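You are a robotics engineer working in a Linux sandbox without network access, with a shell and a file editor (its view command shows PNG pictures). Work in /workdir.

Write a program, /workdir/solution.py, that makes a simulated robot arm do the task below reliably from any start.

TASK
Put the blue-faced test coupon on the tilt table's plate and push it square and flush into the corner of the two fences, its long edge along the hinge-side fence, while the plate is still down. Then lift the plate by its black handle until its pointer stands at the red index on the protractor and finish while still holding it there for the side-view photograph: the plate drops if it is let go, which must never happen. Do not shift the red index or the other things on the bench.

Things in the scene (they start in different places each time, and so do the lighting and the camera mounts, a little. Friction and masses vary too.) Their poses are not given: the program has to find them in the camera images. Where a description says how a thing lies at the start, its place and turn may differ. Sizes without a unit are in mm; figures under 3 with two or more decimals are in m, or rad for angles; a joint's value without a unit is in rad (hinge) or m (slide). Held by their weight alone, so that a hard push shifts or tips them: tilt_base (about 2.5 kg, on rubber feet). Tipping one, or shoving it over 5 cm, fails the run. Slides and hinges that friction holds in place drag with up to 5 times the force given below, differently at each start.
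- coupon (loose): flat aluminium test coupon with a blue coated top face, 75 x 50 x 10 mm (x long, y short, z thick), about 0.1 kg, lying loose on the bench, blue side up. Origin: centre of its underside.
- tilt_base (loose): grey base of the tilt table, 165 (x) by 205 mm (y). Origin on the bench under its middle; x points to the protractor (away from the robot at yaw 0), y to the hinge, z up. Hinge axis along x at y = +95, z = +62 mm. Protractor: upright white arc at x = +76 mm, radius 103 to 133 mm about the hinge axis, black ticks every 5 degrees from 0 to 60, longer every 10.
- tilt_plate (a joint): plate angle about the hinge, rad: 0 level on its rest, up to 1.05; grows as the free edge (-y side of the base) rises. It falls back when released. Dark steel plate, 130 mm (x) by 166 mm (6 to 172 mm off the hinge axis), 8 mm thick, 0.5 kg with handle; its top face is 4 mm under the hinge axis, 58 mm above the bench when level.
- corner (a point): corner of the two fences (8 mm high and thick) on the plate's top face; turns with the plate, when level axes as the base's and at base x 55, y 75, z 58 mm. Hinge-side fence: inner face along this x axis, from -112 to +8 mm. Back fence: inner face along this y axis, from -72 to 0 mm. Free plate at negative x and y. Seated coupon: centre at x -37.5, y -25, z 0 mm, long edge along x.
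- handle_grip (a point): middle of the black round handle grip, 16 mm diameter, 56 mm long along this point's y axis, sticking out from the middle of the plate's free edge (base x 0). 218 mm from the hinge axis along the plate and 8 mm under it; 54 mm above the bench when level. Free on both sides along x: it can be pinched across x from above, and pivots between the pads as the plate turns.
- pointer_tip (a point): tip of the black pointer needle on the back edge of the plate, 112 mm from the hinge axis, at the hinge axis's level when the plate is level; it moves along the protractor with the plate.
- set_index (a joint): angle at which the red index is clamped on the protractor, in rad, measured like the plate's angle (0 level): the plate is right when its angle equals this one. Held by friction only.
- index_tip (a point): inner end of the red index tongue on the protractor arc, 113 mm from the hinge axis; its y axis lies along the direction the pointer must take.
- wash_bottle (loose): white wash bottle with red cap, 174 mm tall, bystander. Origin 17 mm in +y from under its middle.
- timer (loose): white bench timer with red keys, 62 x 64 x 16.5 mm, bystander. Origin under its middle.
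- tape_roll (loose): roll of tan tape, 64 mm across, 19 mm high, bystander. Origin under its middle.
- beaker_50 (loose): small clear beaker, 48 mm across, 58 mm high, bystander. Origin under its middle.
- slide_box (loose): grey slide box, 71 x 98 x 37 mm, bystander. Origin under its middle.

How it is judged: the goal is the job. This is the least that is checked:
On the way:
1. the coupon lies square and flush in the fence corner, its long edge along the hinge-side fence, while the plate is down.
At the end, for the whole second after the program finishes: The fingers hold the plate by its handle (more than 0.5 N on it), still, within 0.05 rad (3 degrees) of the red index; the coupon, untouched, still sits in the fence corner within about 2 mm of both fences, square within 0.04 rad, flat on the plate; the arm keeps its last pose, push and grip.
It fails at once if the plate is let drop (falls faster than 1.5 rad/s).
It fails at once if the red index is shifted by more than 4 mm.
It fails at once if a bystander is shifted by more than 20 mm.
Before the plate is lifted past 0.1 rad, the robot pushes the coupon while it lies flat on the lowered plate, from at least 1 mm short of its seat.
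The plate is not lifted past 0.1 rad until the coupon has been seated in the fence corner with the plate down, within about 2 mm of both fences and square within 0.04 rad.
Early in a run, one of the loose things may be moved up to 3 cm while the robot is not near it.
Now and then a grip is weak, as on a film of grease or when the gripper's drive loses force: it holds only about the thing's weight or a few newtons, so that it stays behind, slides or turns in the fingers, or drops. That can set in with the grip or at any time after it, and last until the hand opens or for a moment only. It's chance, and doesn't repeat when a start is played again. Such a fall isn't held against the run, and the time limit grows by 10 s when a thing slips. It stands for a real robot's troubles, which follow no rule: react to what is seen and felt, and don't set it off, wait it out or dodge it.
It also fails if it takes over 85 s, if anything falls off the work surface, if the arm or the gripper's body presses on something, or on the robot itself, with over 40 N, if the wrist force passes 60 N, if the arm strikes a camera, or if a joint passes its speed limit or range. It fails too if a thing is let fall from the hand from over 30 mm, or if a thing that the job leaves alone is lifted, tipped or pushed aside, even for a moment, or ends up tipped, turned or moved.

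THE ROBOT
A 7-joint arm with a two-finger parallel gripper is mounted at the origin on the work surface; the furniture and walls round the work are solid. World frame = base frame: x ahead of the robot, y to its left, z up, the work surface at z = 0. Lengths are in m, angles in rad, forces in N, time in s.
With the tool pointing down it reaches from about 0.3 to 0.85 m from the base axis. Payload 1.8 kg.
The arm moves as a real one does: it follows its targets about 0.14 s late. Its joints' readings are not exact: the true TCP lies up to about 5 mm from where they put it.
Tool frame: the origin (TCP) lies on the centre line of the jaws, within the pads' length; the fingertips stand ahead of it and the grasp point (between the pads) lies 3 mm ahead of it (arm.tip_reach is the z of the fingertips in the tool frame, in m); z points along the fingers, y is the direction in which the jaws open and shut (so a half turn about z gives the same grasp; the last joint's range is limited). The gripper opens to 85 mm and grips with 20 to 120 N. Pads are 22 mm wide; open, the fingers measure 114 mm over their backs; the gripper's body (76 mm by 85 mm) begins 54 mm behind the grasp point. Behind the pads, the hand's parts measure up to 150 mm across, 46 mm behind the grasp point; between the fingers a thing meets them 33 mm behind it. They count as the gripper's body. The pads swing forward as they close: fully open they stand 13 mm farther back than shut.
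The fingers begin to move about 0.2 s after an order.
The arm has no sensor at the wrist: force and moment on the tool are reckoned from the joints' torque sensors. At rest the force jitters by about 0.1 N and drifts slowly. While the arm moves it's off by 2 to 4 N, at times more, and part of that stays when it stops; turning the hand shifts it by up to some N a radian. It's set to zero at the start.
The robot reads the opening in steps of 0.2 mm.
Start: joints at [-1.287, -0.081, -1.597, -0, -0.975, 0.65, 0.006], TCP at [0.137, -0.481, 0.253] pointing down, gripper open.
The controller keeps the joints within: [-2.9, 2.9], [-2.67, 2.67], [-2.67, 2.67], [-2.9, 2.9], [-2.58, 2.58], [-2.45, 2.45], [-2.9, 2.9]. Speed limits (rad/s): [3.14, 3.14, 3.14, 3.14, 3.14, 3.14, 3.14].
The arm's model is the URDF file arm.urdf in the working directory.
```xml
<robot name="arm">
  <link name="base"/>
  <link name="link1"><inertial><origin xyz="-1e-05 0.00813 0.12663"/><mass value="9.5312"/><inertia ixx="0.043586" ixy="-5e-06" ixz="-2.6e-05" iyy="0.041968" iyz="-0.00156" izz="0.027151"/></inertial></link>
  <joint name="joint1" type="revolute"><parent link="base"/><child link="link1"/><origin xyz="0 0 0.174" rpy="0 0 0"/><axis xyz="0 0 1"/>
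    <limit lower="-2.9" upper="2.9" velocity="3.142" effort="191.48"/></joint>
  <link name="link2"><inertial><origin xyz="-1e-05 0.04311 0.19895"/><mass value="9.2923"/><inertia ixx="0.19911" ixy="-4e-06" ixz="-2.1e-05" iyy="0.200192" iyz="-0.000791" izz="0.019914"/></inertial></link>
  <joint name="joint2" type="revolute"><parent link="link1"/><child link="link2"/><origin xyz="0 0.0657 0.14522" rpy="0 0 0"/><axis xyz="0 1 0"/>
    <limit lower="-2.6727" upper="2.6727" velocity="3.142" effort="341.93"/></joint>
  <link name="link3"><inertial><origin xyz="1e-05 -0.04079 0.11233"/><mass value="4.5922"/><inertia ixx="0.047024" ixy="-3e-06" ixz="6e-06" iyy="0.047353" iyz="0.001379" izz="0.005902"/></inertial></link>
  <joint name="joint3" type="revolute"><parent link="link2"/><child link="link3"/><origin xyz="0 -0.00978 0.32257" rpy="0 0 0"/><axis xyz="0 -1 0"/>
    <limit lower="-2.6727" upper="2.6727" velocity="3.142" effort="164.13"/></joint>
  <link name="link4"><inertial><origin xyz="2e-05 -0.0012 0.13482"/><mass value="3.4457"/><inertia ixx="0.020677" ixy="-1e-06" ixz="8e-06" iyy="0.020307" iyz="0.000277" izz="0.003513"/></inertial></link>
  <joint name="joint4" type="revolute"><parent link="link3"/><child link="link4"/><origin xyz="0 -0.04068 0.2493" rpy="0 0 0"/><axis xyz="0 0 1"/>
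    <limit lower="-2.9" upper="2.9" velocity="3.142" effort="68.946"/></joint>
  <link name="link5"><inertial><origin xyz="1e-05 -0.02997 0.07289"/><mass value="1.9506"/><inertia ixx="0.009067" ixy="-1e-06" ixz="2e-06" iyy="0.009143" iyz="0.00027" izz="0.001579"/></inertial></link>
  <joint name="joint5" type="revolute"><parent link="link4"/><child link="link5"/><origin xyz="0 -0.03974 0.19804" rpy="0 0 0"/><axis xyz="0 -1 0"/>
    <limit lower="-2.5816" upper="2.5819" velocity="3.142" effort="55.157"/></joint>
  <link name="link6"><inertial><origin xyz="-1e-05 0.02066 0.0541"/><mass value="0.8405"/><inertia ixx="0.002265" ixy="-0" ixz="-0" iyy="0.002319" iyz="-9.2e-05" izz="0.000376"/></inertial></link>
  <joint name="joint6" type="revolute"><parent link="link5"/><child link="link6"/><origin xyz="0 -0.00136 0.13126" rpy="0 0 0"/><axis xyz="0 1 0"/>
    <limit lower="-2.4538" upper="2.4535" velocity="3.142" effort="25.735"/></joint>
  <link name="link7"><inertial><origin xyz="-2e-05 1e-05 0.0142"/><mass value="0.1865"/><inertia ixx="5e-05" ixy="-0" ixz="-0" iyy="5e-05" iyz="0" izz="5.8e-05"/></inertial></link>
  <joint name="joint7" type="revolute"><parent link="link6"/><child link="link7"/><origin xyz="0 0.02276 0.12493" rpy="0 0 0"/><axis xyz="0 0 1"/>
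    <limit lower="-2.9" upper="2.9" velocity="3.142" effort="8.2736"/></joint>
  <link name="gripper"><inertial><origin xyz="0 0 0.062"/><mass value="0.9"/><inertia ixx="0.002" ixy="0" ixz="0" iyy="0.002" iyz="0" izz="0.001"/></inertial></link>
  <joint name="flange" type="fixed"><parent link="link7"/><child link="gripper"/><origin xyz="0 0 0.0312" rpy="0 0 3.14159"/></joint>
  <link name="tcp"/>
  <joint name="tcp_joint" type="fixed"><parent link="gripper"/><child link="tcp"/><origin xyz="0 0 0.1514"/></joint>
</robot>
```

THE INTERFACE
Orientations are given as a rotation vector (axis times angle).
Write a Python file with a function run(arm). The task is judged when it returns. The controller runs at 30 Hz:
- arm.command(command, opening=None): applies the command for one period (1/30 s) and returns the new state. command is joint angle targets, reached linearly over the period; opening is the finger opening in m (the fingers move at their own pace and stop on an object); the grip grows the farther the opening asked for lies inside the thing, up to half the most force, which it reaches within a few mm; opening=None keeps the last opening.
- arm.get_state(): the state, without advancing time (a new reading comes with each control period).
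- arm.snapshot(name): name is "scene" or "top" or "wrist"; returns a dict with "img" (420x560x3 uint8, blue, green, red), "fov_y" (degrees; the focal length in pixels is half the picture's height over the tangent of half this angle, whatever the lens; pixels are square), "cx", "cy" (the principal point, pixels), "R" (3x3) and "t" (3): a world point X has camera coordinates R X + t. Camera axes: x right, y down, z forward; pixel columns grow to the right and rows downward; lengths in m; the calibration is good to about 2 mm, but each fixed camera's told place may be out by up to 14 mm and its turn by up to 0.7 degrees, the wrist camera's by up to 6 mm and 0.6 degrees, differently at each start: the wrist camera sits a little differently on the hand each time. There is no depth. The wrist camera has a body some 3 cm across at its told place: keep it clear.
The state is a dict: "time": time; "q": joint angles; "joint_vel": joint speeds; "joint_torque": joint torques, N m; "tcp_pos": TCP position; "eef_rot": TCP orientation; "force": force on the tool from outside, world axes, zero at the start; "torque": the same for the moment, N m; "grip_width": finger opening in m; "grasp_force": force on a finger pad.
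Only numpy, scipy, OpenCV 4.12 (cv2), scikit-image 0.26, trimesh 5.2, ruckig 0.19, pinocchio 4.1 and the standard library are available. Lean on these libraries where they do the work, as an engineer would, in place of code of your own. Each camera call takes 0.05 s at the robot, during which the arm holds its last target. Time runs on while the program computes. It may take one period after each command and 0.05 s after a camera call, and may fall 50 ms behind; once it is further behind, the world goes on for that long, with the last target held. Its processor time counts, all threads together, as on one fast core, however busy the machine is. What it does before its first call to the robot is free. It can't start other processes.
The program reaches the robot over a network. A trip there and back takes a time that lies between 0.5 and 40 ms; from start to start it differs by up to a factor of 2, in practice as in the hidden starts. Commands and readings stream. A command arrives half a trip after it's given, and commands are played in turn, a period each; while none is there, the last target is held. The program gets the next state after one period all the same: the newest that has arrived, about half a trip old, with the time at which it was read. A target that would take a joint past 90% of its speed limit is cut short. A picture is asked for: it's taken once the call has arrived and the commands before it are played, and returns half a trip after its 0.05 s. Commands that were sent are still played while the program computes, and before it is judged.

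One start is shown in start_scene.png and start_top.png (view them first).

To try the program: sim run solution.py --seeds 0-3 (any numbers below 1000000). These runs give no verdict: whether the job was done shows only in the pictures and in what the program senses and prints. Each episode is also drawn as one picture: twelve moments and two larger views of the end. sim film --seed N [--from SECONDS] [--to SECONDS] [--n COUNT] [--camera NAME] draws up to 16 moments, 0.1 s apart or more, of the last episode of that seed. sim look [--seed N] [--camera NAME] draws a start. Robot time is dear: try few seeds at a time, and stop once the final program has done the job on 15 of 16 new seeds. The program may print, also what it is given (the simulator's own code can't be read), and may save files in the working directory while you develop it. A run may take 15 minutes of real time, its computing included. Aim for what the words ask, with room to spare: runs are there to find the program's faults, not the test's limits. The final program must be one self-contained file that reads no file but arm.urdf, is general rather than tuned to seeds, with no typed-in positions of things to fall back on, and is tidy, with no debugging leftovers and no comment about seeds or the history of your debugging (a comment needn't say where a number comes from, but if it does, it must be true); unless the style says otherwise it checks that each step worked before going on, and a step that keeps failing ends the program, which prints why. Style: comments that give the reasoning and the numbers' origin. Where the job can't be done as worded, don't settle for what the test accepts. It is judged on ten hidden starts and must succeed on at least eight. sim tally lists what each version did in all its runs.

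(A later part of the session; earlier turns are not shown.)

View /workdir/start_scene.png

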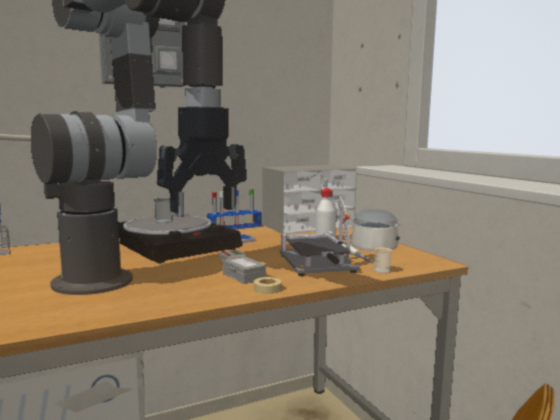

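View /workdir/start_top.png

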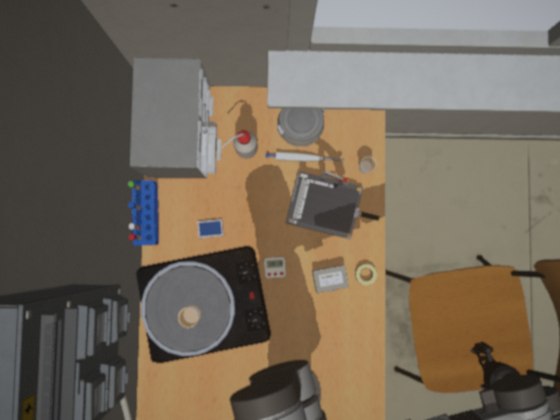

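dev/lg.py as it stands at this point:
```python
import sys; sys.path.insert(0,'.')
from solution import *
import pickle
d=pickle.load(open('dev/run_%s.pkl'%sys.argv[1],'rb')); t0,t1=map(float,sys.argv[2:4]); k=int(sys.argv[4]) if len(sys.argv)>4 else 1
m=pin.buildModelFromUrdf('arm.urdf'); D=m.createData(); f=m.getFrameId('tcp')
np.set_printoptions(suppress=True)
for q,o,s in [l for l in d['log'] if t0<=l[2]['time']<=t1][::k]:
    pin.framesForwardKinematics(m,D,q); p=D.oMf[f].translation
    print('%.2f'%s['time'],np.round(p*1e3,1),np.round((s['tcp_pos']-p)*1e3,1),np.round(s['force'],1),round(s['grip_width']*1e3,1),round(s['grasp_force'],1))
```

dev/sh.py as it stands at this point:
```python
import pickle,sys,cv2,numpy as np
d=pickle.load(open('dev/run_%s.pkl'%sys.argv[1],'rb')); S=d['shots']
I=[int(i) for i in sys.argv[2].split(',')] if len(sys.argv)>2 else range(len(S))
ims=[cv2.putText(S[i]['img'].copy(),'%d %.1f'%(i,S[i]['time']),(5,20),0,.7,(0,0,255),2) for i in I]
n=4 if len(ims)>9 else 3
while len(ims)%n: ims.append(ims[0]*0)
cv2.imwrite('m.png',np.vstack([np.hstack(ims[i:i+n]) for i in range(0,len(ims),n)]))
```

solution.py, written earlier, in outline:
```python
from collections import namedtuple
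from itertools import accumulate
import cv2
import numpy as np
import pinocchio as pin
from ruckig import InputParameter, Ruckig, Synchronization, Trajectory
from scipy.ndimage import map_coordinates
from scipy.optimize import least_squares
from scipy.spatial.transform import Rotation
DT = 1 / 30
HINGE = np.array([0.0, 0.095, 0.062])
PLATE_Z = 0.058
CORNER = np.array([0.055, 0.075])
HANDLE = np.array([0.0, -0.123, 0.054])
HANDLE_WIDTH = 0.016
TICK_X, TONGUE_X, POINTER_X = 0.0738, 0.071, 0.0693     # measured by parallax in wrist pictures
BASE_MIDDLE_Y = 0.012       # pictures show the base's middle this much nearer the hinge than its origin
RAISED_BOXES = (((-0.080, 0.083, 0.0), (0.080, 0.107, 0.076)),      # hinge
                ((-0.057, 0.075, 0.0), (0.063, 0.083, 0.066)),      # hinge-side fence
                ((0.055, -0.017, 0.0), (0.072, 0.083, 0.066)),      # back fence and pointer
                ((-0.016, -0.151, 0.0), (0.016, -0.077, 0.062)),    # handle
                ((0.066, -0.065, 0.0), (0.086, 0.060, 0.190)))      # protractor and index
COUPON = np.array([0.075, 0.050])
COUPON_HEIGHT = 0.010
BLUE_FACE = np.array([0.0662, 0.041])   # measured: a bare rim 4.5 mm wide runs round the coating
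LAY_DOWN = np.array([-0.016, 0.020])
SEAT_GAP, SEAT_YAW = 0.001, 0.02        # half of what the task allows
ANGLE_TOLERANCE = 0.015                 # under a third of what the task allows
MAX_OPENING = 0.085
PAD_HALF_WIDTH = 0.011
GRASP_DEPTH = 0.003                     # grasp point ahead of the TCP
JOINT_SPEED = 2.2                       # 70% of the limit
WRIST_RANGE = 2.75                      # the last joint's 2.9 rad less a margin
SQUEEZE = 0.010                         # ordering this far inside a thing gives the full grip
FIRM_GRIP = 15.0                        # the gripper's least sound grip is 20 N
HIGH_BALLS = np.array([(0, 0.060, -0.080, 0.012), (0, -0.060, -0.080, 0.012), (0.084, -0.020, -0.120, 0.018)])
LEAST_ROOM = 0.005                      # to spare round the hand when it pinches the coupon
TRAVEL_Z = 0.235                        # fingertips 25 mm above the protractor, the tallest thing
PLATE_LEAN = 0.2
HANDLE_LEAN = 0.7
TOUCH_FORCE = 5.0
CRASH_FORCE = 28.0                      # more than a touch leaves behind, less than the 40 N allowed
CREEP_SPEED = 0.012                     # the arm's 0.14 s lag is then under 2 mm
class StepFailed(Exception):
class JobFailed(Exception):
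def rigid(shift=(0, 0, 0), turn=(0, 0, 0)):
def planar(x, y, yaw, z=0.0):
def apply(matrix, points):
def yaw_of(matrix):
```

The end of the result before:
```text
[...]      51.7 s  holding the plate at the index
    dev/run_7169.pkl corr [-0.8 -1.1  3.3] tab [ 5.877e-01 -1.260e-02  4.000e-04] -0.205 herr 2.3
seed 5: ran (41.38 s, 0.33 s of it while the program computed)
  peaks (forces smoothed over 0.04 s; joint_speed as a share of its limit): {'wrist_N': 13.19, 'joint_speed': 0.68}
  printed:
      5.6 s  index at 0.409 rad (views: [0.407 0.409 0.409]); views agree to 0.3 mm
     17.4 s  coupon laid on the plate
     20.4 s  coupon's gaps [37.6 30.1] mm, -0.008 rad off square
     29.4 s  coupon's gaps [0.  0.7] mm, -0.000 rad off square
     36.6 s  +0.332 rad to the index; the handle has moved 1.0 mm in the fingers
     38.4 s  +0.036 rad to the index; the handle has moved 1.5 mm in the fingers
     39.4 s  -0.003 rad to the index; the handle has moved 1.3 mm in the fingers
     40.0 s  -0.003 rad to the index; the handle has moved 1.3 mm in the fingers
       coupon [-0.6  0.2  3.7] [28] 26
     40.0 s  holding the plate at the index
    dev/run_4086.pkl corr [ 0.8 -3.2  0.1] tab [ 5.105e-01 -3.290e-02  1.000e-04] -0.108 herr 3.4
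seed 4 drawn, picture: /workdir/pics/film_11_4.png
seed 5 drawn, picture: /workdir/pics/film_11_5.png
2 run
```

```bash
cd /workdir; python dev/lg.py 7169 23 30 3; echo; python dev/lg.py 7169 43.5 52 5;  python dev/sh.py 7169 7,8,9,10,11,12,13,14,15; python - <<'E'
import pickle,numpy as np
for n in (5943,4918,7169,4086):
    d=pickle.load(open('/workdir/dev/run_%d.pkl'%n,'rb')); F=np.array([np.linalg.norm(l[2]['force']) for l in d['log']]); t=np.array([l[2]['time'] for l in d['log']])
    print(n,[(k,round(F[(t>=k)&(t<k+1)].max())) for k in range(1,int(t[-1])) if F[(t>=k)&(t<k+1)].max()>12])
E
```

View /workdir/m.png

```text
23.02 [538.7 -10.6 106. ] [-0.8  0.1  5.8] [8.2 0.6 0.6] 45.1 0.0
23.12 [538.6 -10.8 103.8] [-1.4 -0.9 -0.1] [ 7.   1.4 -0.5] 45.1 0.0
23.22 [538.6 -10.8 103.6] [-1.6 -1.3 -3.8] [8.4 0.9 1.6] 45.1 0.0
23.32 [538.6 -10.8 103.6] [-1.8 -1.5 -3.9] [7.1 0.7 1.3] 45.1 0.0
23.42 [538.6 -10.8 100.3] [-0.3 -1.1  1.3] [7.5 0.7 0.7] 45.1 0.0
23.52 [538.6 -10.8  94.4] [-0.5 -0.6  7. ] [8.4 0.7 0.7] 45.1 0.0
23.62 [538.6 -10.8  88.4] [ 2.  -0.3 11.2] [ 8.6  1.1 -0.8] 45.1 0.0
23.72 [538.6 -10.8  83.9] [ 2.6 -0.1  9.8] [8.2 0.9 0.5] 45.1 0.0
23.82 [538.6 -10.8  83.6] [-0.1  0.1  2.7] [ 8.3  0.7 -0. ] 45.1 0.0
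23.92 [538.6 -10.8  83.6] [-0.5  0.2  0.3] [7.5 2.  0.7] 45.1 0.0
24.02 [540.  -10.   83.6] [-0.9 -0.7  0.7] [7.3 1.9 1. ] 45.1 0.0
24.12 [544.   -7.8  83.6] [-5.  -2.6 -0.2] [7.6 0.8 0.9] 45.1 0.0
24.22 [548.   -5.5  83.6] [-9.5 -3.2 -3.5] [6.7 0.1 6.4] 45.1 3.6
24.32 [552.   -3.2  83.6] [-7.5 -3.2 -2.1] [ 7.8  2.  -0.1] 45.1 0.0
24.42 [556.   -0.9  83.6] [-6.1 -3.4 -1.2] [ 8.6  1.2 -0. ] 45.1 0.1
24.52 [560.    1.3  83.6] [-5.1 -3.3 -0.6] [ 8.3  1.6 -0.9] 45.1 0.1
24.62 [564.    3.6  83.6] [-5.6 -3.3 -0.4] [ 8.9  1.7 -0.3] 45.1 0.1
24.72 [568.    5.9  83.6] [-5.8 -3.3 -0.4] [8.  1.5 0.7] 45.1 0.1
24.82 [572.    8.2  83.6] [-5.8 -3.4 -0.2] [ 8.3  1.1 -0.9] 45.1 0.1
24.92 [575.9  10.4  83.6] [-5.8 -3.3 -0.2] [ 7.5  1.3 -1.8] 45.1 0.1
25.02 [577.1  11.1  83.6] [-2.9 -1.8 -0.2] [7.2 1.1 1. ] 45.1 0.1
25.12 [577.1  11.1  83.6] [-0.5 -0.5 -0.2] [ 8.8  1.4 -0.5] 45.1 0.1
25.22 [577.9  10.9  83.6] [-1.1 -0.1 -0.2] [ 8.5  1.4 -0.6] 45.1 0.1
25.32 [579.1  10.7  83.6] [-1.7  0.2  0. ] [ 7.7  0.9 -0.9] 45.1 0.1
25.42 [580.2  10.4  83.6] [-1.7  0.5  0.1] [ 7.8  1.1 -0.3] 45.1 0.1
25.52 [581.4  10.2  83.6] [-1.8  0.7  0. ] [ 8.2  0.6 -0.9] 45.1 0.1
25.62 [582.6   9.9  83.6] [-1.7  1.   0. ] [ 8.4  1.3 -0.5] 45.1 0.1
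25.72 [583.8   9.7  83.6] [-1.7  1.3  0. ] [ 9.   1.9 -0.4] 45.1 0.1
25.82 [584.9   9.4  83.6] [-1.8  1.5 -0. ] [8.8 1.7 0.6] 45.1 0.2
25.92 [586.1   9.2  83.6] [-2.   1.8 -0.1] [8.  2.2 1.6] 45.1 0.5
26.02 [587.3   9.   83.6] [-2.8  1.7 -0.3] [6.1 4.  2.2] 45.1 1.4
26.12 [588.5   8.7  83.6] [-3.7  1.5 -0.4] [4.9 5.1 4. ] 45.1 2.5
26.22 [589.6   8.5  83.6] [-4.7  1.4 -0.5] [3.1 5.7 4.9] 45.1 3.6
26.32 [584.4   9.6  83.6] [ 0.7  0.3 -0.6] [2.6 6.2 5.6] 45.1 3.9
26.42 [581.   10.3  83.6] [ 3.8 -0.7 -0.4] [4.3 4.5 1.9] 45.1 3.0
26.52 [580.   10.5  83.6] [ 3.8 -1.5 -0.1] [ 7.3  2.  -0.5] 45.1 0.4
26.62 [580.   10.5  83.6] [ 2.4 -1.5  0.3] [7.7 1.9 0.7] 45.1 0.0
26.72 [580.1  11.3  83.6] [ 1.3 -2.3  0.3] [7.4 1.9 0.5] 45.1 0.0
26.82 [580.4  12.4  83.6] [ 0.7 -3.4  0.1] [7.4 2.2 0.3] 45.1 0.0
26.92 [580.6  13.6  83.6] [ 0.5 -3.3  0. ] [ 7.6  3.  -0.3] 45.1 0.1
27.02 [580.9  14.8  83.6] [ 0.3 -2.8  0.1] [ 7.3  2.  -0.1] 45.1 0.1
27.12 [581.1  16.   83.6] [ 0.  -2.3  0.1] [7.9 2.  0.4] 45.1 0.1
27.22 [581.4  17.1  83.6] [-0.5 -2.   0.1] [8.7 2.  1.7] 45.1 0.1
27.32 [581.6  18.3  83.6] [-0.9 -2.   0.1] [8.8 1.1 1.9] 45.1 0.3
27.42 [581.8  19.5  83.6] [-1.2 -2.2  0.1] [9.  0.4 2.1] 45.1 1.1
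27.52 [582.1  20.7  83.6] [-1.5 -3.  -0.1] [ 8.6 -3.   3.2] 45.1 2.4
27.62 [581.4  17.5  83.6] [-0.7  0.4 -0.1] [ 7.7 -5.8  3.4] 45.1 4.0
27.72 [580.9  14.9  83.6] [-0.2  3.  -0.1] [ 8.  -5.8  3.3] 45.1 3.8
27.82 [580.4  12.7  83.6] [ 0.3  4.8 -0.1] [ 7.6 -2.6  3. ] 45.1 2.1
27.92 [580.4  12.7  83.6] [ 0.4  4.  -0.2] [7.8 1.6 1.6] 45.1 0.2
28.02 [580.4  12.7  83.7] [ 0.5  3.  -0.3] [8.3 1.  1. ] 45.1 0.0
28.12 [580.4  12.7  86.9] [ 0.6  2.  -3.4] [ 7.4  1.1 -0.1] 45.1 0.0
28.22 [580.4  12.7  92.9] [ 1.2  1.2 -7.9] [ 8.7  0.9 -1.5] 45.1 0.0
28.32 [580.4  12.7  97.9] [ -1.6   0.7 -10. ] [ 8.4  0.3 -0.2] 45.1 0.0
28.42 [580.4  12.7  98.6] [-2.1  0.3 -5.4] [ 8.4 -0.3  1.5] 45.1 0.0
28.52 [580.4  12.7 100.2] [ 0.3  0.3 -2.3] [ 9.  -0.   0.6] 45.1 0.0
28.62 [580.4  12.7 110.7] [ -1.    0.2 -12.1] [ 7.7  0.3 -0.6] 45.1 0.0
28.72 [580.4  12.7 133.2] [ -2.9   0.1 -28.7] [ 7.6  1.1 -1.8] 45.1 0.0
28.82 [580.4  12.7 165. ] [ -2.4   0.2 -42.3] [ 8.6  0.3 -1.6] 45.1 0.0
28.92 [580.4  12.7 197.3] [ -1.2   0.2 -46.2] [ 7.6  1.8 -0.7] 45.1 0.0
29.02 [580.4  12.7 221. ] [  0.5   0.2 -37.2] [ 8.7  1.5 -0.5] 45.1 0.0
29.12 [580.4  12.7 232.8] [  1.9   0.2 -20.7] [8.8 2.4 0.1] 45.1 0.0
29.22 [580.4  12.7 235. ] [ 2.1  0.2 -5.8] [ 7.7  1.4 -0.2] 45.1 0.0
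29.32 [580.4  12.7 235. ] [ 1.2  0.2 -0.3] [ 9.   0.6 -1. ] 45.1 0.0
29.42 [579.3  12.2 234.5] [ 0.6  0.7 -0. ] [ 7.9  1.2 -1.3] 45.1 0.0
29.52 [576.3  10.9 233.4] [3.3 1.  1.9] [ 7.6  0.2 -1.7] 52.1 0.0
29.62 [571.4   8.8 231.4] [6.3 2.1 4.2] [ 7.8  2.1 -1.1] 66.6 0.0
29.72 [565.    6.  228.8] [8.5 2.9 5. ] [ 8.9  0.6 -0.5] 80.2 0.0
29.82 [558.1   3.  226.1] [9.6 3.  5.9] [8.5 0.3 0.3] 85.0 0.0
29.92 [551.6   0.2 223.5] [9.3 3.8 6.7] [ 5.5 -1.2 -0.4] 85.0 0.0

43.52 [ 555.9 -165.    95. ] [ -2.2 -11.9  12.6] [9.9 1.  2. ] 45.1 0.0
43.69 [ 557.2 -160.2   89.2] [-3.  -2.8  2.4] [ 8.6  3.1 -1.5] 45.1 0.0
43.86 [ 558.3 -154.8   82.6] [-1.7 -5.2  5.4] [ 8.4  0.9 -0.6] 45.1 0.0
44.02 [ 561.1 -141.2   66.1] [ -1.9 -12.1  13. ] [ 7.6  2.1 -0.1] 45.1 0.0
44.19 [ 562.4 -135.    58.6] [-1.3 -4.2  6.2] [ 9.1  1.4 -0. ] 45.1 0.0
44.36 [ 562.4 -135.    58.6] [-0.  -0.1  1.4] [7.4 3.1 0.8] 45.1 0.0
44.52 [ 562.4 -135.    58.6] [ 0.4 -0.4  0.9] [7.6 3.2 0.6] 45.1 0.0
44.69 [ 562.4 -135.    58.6] [ 0.3 -0.4  0.5] [7.8 3.  1. ] 37.9 0.0
44.86 [ 562.4 -135.    58.6] [-0.1 -0.1  0.1] [7.5 2.5 1.2] 14.4 58.5
45.02 [ 562.4 -135.    58.6] [-0.1 -0.1  0.1] [6.9 2.2 1.7] 14.4 58.8
45.19 [ 562.4 -135.    58.6] [-0.1 -0.1  0.1] [6.8 2.1 1.6] 14.4 58.8
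45.36 [ 562.4 -135.    58.6] [-0.1 -0.1  0.1] [6.9 2.  1.7] 14.4 58.8
45.59 [ 562.4 -135.    58.7] [-0.1 -0.1  0. ] [6.8 2.2 1.6] 14.4 58.8
45.76 [ 562.3 -135.    63.5] [-0.  -0.  -4.9] [ 4.1 -2.6  6.5] 14.4 59.5
45.92 [ 562.4 -134.9   72.7] [ -0.1  -0.1 -11.5] [ 8.7 -2.3 -1.3] 14.4 58.4
46.09 [ 562.4 -134.7   76.1] [-0.1 -0.1 -3.2] [ 3.4 -2.4 -3.5] 14.4 58.8
46.26 [ 562.4 -134.7   76.2] [-0.1  0.  -0.4] [ 4.6 -2.8 -2.6] 14.4 58.8
46.42 [ 562.4 -134.7   76.2] [-0.1  0.  -0.5] [ 5.1 -2.8 -2.5] 14.4 58.8
46.59 [ 562.4 -134.7   76.2] [-0.1  0.  -0.5] [ 5.2 -2.7 -2.5] 14.4 58.8
46.83 [ 562.4 -134.7   76.6] [-0.1  0.  -1. ] [ 5.2 -2.6 -2.3] 14.4 58.8
46.99 [ 562.5 -134.2   83.2] [-0.3 -0.4 -6.7] [ 7.5 -2.7 -2.4] 14.4 58.6
47.16 [ 562.8 -132.7   97. ] [ -0.5  -1.3 -12. ] [ 8.6 -2.3 -1.9] 14.4 58.6
47.33 [ 563.4 -130.1  111.4] [ -0.7  -1.9 -11.4] [ 5.7 -2.3 -2.5] 14.4 58.8
47.49 [ 564.1 -126.5  125.6] [ -1.   -2.4 -11. ] [ 6.9 -2.3 -2.2] 14.4 58.9
47.66 [ 564.9 -122.9  137.1] [-1.  -2.1 -8.1] [ 6.9 -1.8 -2.7] 14.4 59.0
47.83 [ 565.1 -121.7  140.5] [-0.6  0.3 -1. ] [ 6.8 -0.6 -2.3] 14.4 59.1
47.99 [ 565.1 -121.7  140.6] [-0.6  0.7  0.1] [ 7.6 -0.1 -1.1] 14.4 59.0
48.16 [ 565.1 -121.7  140.6] [-0.6  0.7 -0.1] [ 8.   1.1 -2. ] 14.4 58.8
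48.33 [ 565.1 -121.7  140.6] [-0.6  0.6 -0.1] [ 8.1  2.  -2.3] 14.4 58.7
48.55 [ 565.2 -121.5  141. ] [-0.6  0.4 -0.6] [ 8.6  2.4 -2.3] 14.4 58.7
48.72 [ 565.6 -119.2  147.2] [-1.2 -1.9 -6.8] [10.3  2.8 -3.1] 14.4 58.5
48.88 [ 566.8 -113.7  159.8] [ -1.8  -4.5 -12.2] [ 9.8  1.3 -1.9] 14.4 58.5
49.05 [ 568.2 -107.   172.8] [ -2.2  -5.8 -13.4] [ 6.9  0.  -0.3] 14.4 58.6
49.22 [569.7 -99.5 185.3] [ -2.4  -6.4 -12.7] [8.2 0.1 0.5] 14.4 58.7
49.38 [571.1 -92.8 195.2] [ -2.4  -5.5 -10.1] [ 7.8 -0.3  2.1] 14.4 58.8
49.55 [571.6 -90.6 198.1] [-1.6 -1.2 -3.9] [8.2 0.2 0.9] 14.4 58.9
49.72 [571.6 -90.6 198.1] [-1.2  0.9 -1. ] [ 7.7  1.9 -1. ] 14.4 58.8
49.88 [571.6 -90.6 198.1] [-1.1  1.1 -0.6] [ 7.7  4.2 -3. ] 14.4 58.6
50.05 [571.6 -90.6 198.1] [-1.1  1.2 -0.4] [ 7.5  5.9 -4.6] 14.4 58.5
50.27 [571.6 -90.3 198.5] [-1.1  1.  -0.6] [ 6.9  7.9 -6.2] 14.4 58.5
50.44 [572.2 -87.4 202.3] [-1.6 -1.3 -3.5] [ 7.7  9.2 -8.8] 14.4 58.5
50.61 [572.6 -85.8 204.3] [-1.   0.1 -1.3] [ 7.6  9.1 -8.6] 14.4 58.7
50.77 [572.6 -85.8 204.3] [-0.7  1.3  0.2] [ 6.9  8.1 -8.9] 14.4 58.8
50.94 [572.6 -85.8 204.3] [-0.7  1.4  0.3] [ 7.4  8.  -9.3] 14.4 58.8
51.11 [572.6 -85.8 204.3] [-0.7  1.4  0.3] [ 7.7  8.1 -9.4] 14.4 58.7
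51.34 [572.6 -85.8 204.3] [-0.7  1.3  0.3] [ 7.6  8.1 -9.4] 14.4 58.7
51.51 [572.6 -85.8 204.3] [-0.7  1.4  0.3] [ 7.6  8.3 -9.3] 14.4 58.7
51.67 [572.6 -85.8 204.3] [-0.7  1.4  0.3] [ 7.8  8.1 -9.4] 14.4 58.7
5943 [(5, 13), (6, 13), (11, 15), (12, 22), (17, 16), (21, 12), (22, 12), (23, 13), (24, 14), (25, 13), (26, 12), (27, 12)]
4918 [(12, 25), (13, 21), (19, 13), (37, 14)]
7169 [(12, 22), (13, 22), (50, 15)]
4086 [(11, 36), (12, 13), (16, 12), (25, 15), (26, 14), (32, 13), (33, 13), (35, 16), (36, 17), (37, 15)]
```

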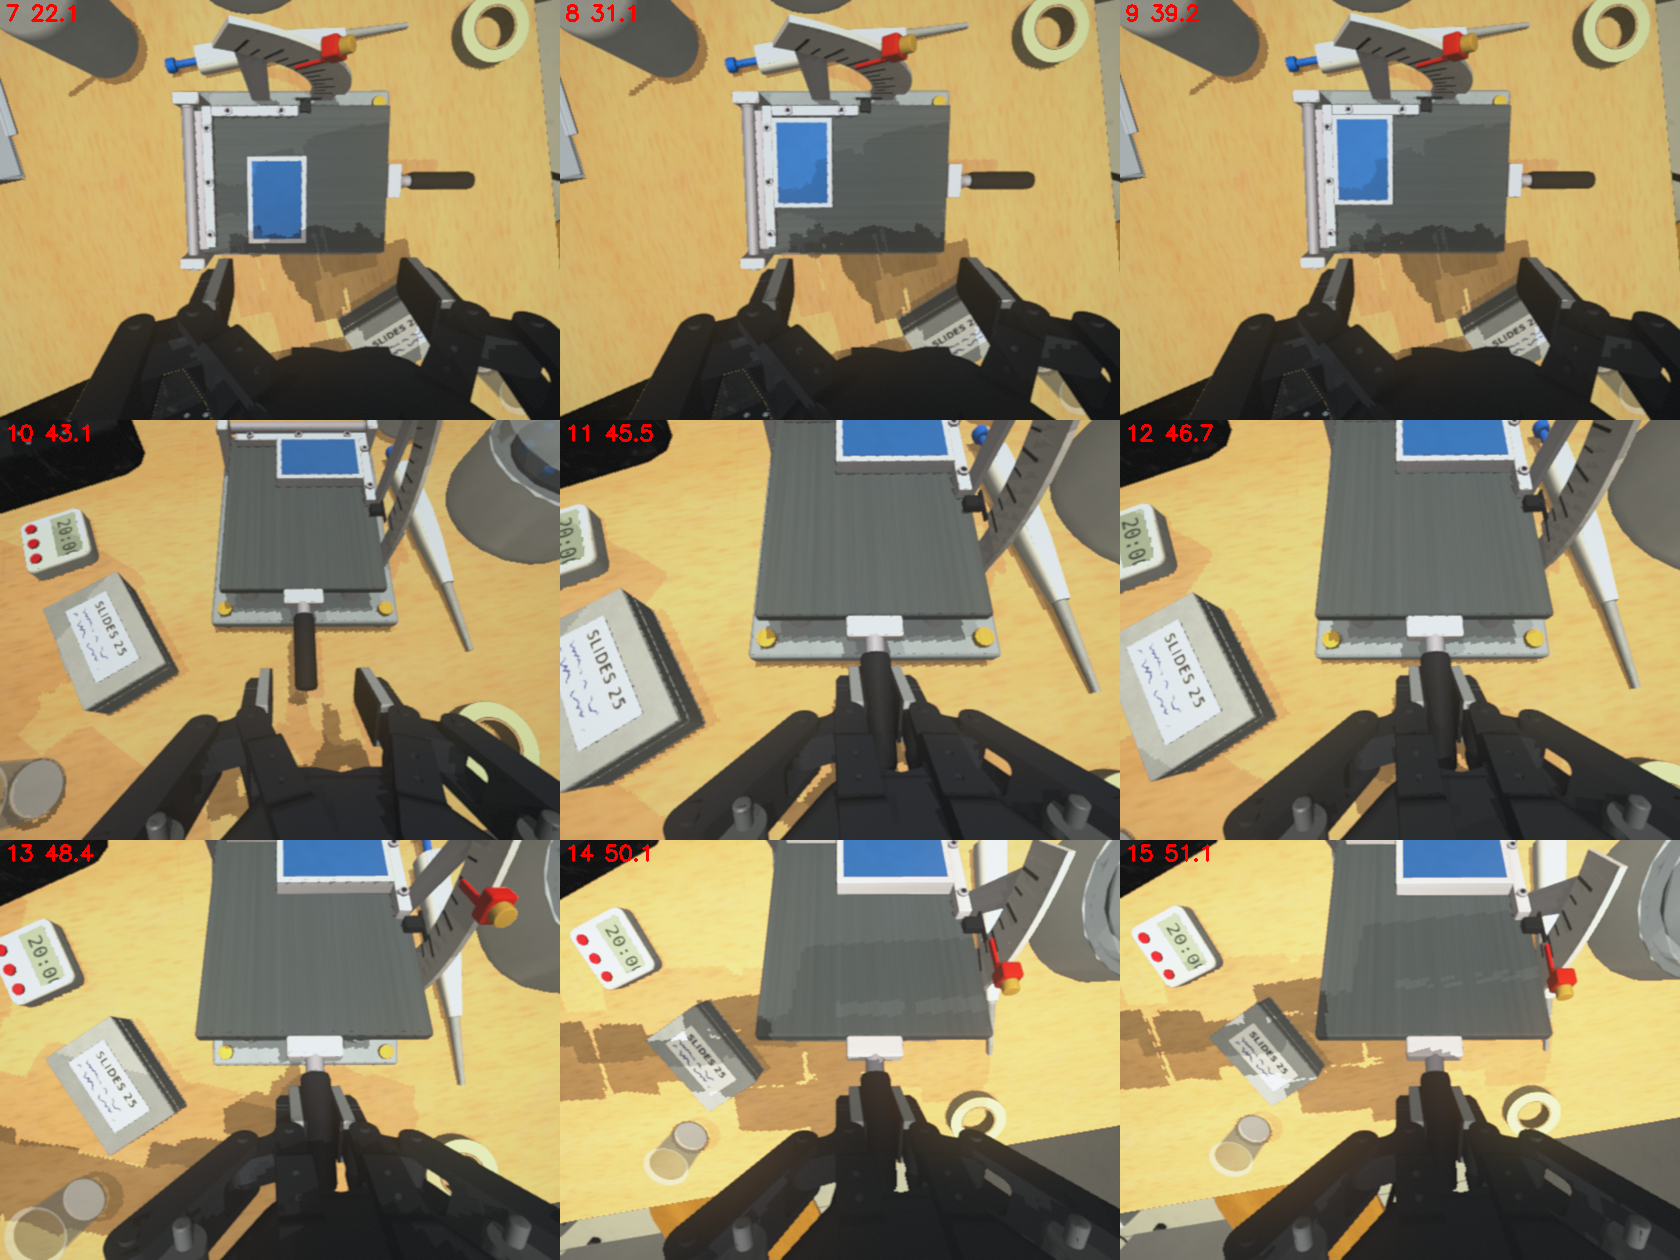

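```bash
cd /workdir; python dev/lg.py 4086 10.8 12.3 1; echo; python dev/lg.py 4918 12.1 13.5 2
cat > dev/t5.py <<'E'
import sys; sys.path.insert(0,'.')
from solution import *
import pickle
np.set_printoptions(suppress=True)
def draw(v,parts,x0,y0):
    im=cv2.resize(v.image,None,fx=3,fy=3,interpolation=cv2.INTER_CUBIC)
    for E,M in parts:
        for u in v.project(M,E.points): cv2.circle(im,tuple(np.rint((u+.5)*3-.5).astype(int)),2,(255,0,255),-1)
    return im[y0*3:y0*3+1000,x0*3:x0*3+900]
d=pickle.load(open('dev/run_7169.pkl','rb')); S=d['shots']; ims=[]
for i,h in ((11,0),(12,.08),(13,.38),(14,.68),(15,.716)):
    v=View(S[i],S[i]['corr']); M,an=fit_raised_plate(v,S[i]['table'],h); print(an,np.round(apply(M,HANDLE)*1e3,1),np.round(apply(M,(0,-.083,.059))*1e3,1))
    ims.append(draw(v,[(visible_plate_edges(v,M),M),(POINTER,M)],180,0))
cv2.imwrite('m.png',np.hstack([ims[0],ims[4]]))
E
python dev/t5.py
```

View /workdir/m.png

```text
10.82 [534.3 161.4  13.8] [0.1 0.  1.7] [ 4.  -5.8  1.3] 85.0 0.0
10.86 [534.3 161.4  13.4] [0.  0.  1.7] [ 3.8 -5.9  1.3] 85.0 0.0
10.89 [534.3 161.4  13. ] [ 0.  -0.   1.7] [ 3.9 -6.7  1.2] 85.0 0.0
10.93 [534.3 161.4  12.6] [ 0.  -0.   1.7] [ 3.5 -6.4  1.1] 85.0 0.0
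10.96 [534.3 161.4  12.2] [ 0.  -0.   1.7] [ 4.1 -6.6  1. ] 85.0 0.0
10.99 [534.3 161.4  11.8] [ 0.  -0.   1.7] [ 4.  -6.3  0.8] 85.0 0.0
11.03 [534.3 161.4  11.4] [ 0.  -0.   1.7] [ 3.9 -6.5  0.9] 85.0 0.0
11.06 [534.3 161.4  11. ] [ 0.  -0.   1.7] [ 4.3 -6.8  1. ] 85.0 0.0
11.09 [534.3 161.4  10.6] [ 0.  -0.   1.7] [ 4.3 -6.3  0.5] 85.0 0.0
11.12 [534.3 161.4  10.2] [ 0.  -0.   1.7] [ 4.2 -6.5 -0.1] 85.0 0.0
11.16 [534.3 161.4   9.8] [ 0.  -0.   1.7] [ 4.4 -6.6  0.2] 85.0 0.0
11.19 [534.3 161.4   9.4] [ 0.  -0.   1.7] [ 4.6 -6.8  0. ] 85.0 0.0
11.22 [534.3 161.4   9. ] [ 0.1 -0.   2.1] [ 3.2 -7.   3.7] 85.0 1.7
11.26 [534.3 161.4   8.6] [0.4 0.  2.4] [ 3.4 -7.7  6.9] 85.0 3.3
11.29 [534.3 161.4  11. ] [0.4 0.  0. ] [ 1.8 -7.3  6.4] 85.0 2.8
11.32 [534.3 161.4  11. ] [ 0.4  0.1 -0.1] [ 1.5 -8.  12. ] 85.0 6.2
11.36 [534.3 161.4  11.4] [ 0.4  0.  -0.5] [ 2.  -7.6  7.6] 85.0 3.8
11.39 [534.3 161.4  12.4] [ 0.4  0.  -1.5] [ 1.6 -7.5  9.8] 85.0 5.0
11.43 [534.3 161.4  13.7] [ 0.4  0.1 -2.7] [ 1.6 -7.4  9.4] 85.0 4.7
11.46 [534.3 161.4  14.9] [ 0.4  0.  -3.9] [ 1.6 -7.5  8.9] 85.0 4.5
11.49 [534.3 161.4  15.7] [ 0.4  0.  -4.7] [ 1.4 -7.5  9.6] 85.0 4.9
11.53 [534.3 161.4  15.9] [ 0.4  0.  -5. ] [ 2.1 -7.1  8.5] 85.0 4.4
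11.56 [534.3 161.4  16. ] [ 0.3  0.  -5. ] [ 4.2 -6.6  5.4] 85.0 2.8
11.59 [534.3 161.4  16. ] [ 0.3  0.  -4.9] [ 6.1 -5.8  1.8] 85.0 1.0
11.62 [534.3 161.4  16. ] [-0.1 -0.1 -4.9] [ 5.9 -5.5  1.4] 85.0 0.8
11.66 [534.3 161.4  16. ] [-1.  -0.4 -4.8] [ 4.6 -6.1  1.5] 85.0 0.5
11.69 [534.3 161.4  16. ] [-1.8 -0.6 -4.7] [ 4.4 -6.   1.2] 85.0 0.3
11.72 [534.3 161.4  16. ] [-2.5 -0.8 -4.6] [ 3.3 -6.2  0.4] 85.0 0.0
11.76 [534.3 161.4  16. ] [-3.  -1.  -4.4] [ 2.1 -6.7 -0.2] 85.0 0.0
11.79 [534.3 161.4  16. ] [-2.2 -0.5 -3.9] [ 2.8 -5.  11.8] 82.6 6.9
11.82 [534.3 161.4  16. ] [-0.8 -0.2 -2.3] [ 3.7 -7.   1.5] 78.4 0.1
11.86 [534.3 161.4  16. ] [ 0.6  0.5 -1. ] [ 3.1 -3.6 30.8] 74.0 40.6
11.89 [534.3 161.4  16. ] [1.2 0.2 0.1] [ 4.7 -8.8  1.3] 73.0 73.0
11.93 [534.3 161.4  16. ] [ 0.8  0.2 -0.6] [ 4.  -5.2 35.6] 73.0 86.5
11.96 [534.3 161.4  16. ] [ 0.6 -0.1 -0.4] [ 3.3 -7.5  4.3] 73.0 74.7
11.99 [534.3 161.4  16. ] [ 0.6 -0.  -0.5] [ 4.6 -6.5  5.2] 73.0 75.7
12.03 [534.3 161.4  16. ] [ 0.6 -0.  -0.6] [ 3.6 -6.5 11. ] 73.0 80.2
12.06 [534.3 161.4  16.4] [ 0.6 -0.  -0.9] [ 4.4 -6.5  5.8] 73.0 76.6
12.09 [534.3 161.4  17.6] [ 0.6 -0.  -2.1] [ 4.2 -6.8  7.2] 73.0 77.9
12.12 [534.3 161.4  19.8] [ 0.6 -0.  -4.3] [ 4.3 -6.5  7.7] 73.0 78.1
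12.16 [534.3 161.4  23.3] [ 0.5 -0.  -7.8] [ 5.6 -6.2  4. ] 73.0 75.3
12.19 [534.3 161.4  28. ] [  0.2  -0.1 -12.4] [ 7.9 -4.8  0.6] 73.0 73.4
12.22 [534.3 161.4  33.8] [ -2.1  -0.7 -17.9] [ 5.9 -5.1 -1.4] 73.0 73.0
12.26 [534.3 161.4  40.2] [ -4.9  -1.6 -23.5] [ 2.7 -7.4 -1.8] 73.0 73.0
12.29 [534.3 161.4  46.8] [ -6.6  -2.1 -27.9] [ 1.1 -7.9 -2.9] 73.0 73.0

12.12 [558.5 268.7  18.4] [-0.1 -0.   1.7] [-2.2 -1.  -0.1] 62.0 0.0
12.19 [558.5 268.7  17.6] [-0.  -0.   2.2] [-3.  -1.3  3.6] 62.0 1.7
12.26 [558.5 268.7  16.8] [-0.   0.   2.8] [-3.5 -2.2  7.6] 62.0 3.9
12.32 [558.5 268.7  19.6] [ 0.   0.  -0.1] [-4.1 -2.5 10.1] 62.0 5.1
12.39 [558.5 268.7  21. ] [ 0.   0.  -1.4] [-3.9 -2.4  9.3] 62.0 4.6
12.46 [558.5 268.7  23. ] [ 0.   0.  -3.4] [-3.8 -2.3  9.4] 62.0 4.7
12.53 [558.5 268.7  23.5] [ 0.  0. -4.] [-3.6 -2.5  9.7] 62.0 4.8
12.59 [558.5 268.7  23.5] [-0.  -0.  -3.9] [-2.7 -2.   8.7] 62.0 4.3
12.66 [558.5 268.7  23.5] [-0.1  0.  -3.9] [-2.  -1.8  8.6] 62.0 4.2
12.72 [558.5 268.7  23.5] [-0.1 -0.  -3.9] [-1.7 -1.8  8.5] 62.0 4.2
12.79 [558.5 268.7  23.5] [ 0.3  0.6 -3.6] [-2.6  1.7 15.3] 59.8 8.1
12.86 [558.5 268.7  23.5] [ 1.2  1.5 -1.8] [-2.9 -2.  24.8] 50.2 14.3
12.93 [558.5 268.7  23.5] [ 1.4  1.7 -1.2] [-3.4  0.7 19.2] 48.2 74.4
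12.99 [558.5 268.7  23.5] [ 1.4  1.7 -1.2] [-2.7  0.6 20.4] 48.2 74.9
13.06 [558.5 268.7  24. ] [ 1.4  1.7 -1.7] [-2.7  0.7 20.1] 48.2 74.9
13.12 [558.5 268.7  27.3] [ 1.4  1.7 -5. ] [-2.8  0.6 20.2] 48.2 74.9
13.19 [558.5 268.7  35.6] [  1.3   1.7 -13.2] [-1.7  1.2 13.5] 48.2 72.3
13.26 [558.5 268.7  47.7] [ -0.3   0.7 -24.7] [-1.1 -0.  -0.4] 48.2 62.6
13.32 [558.5 268.7  61. ] [ -7.   -1.9 -34.5] [-3.8 -2.6 -3.2] 48.2 62.6
13.39 [558.5 268.7  74.3] [ -7.6  -1.2 -36.5] [-5.5 -2.1 -2.3] 48.2 62.6
13.46 [558.5 268.7  87.7] [ -3.3   0.8 -33.7] [-2.9 -0.4 -0.2] 48.2 62.6
0.0160455317966465 [ 20.   37.9 145.8] [ 19.8  -1.1 156.1]
0.07820115820498086 [ 19.8  38.3 149.1] [ 19.7  -0.9 158.5]
0.3785066337186427 [ 19.6  38.5 149.4] [ 19.6  -0.7 159. ]
0.6817639168125721 [ 19.4  38.5 148.7] [ 19.5  -0.6 158.7]
0.7156646364796286 [ 19.4  38.1 149.9] [ 19.3  -1.  159.8]
```

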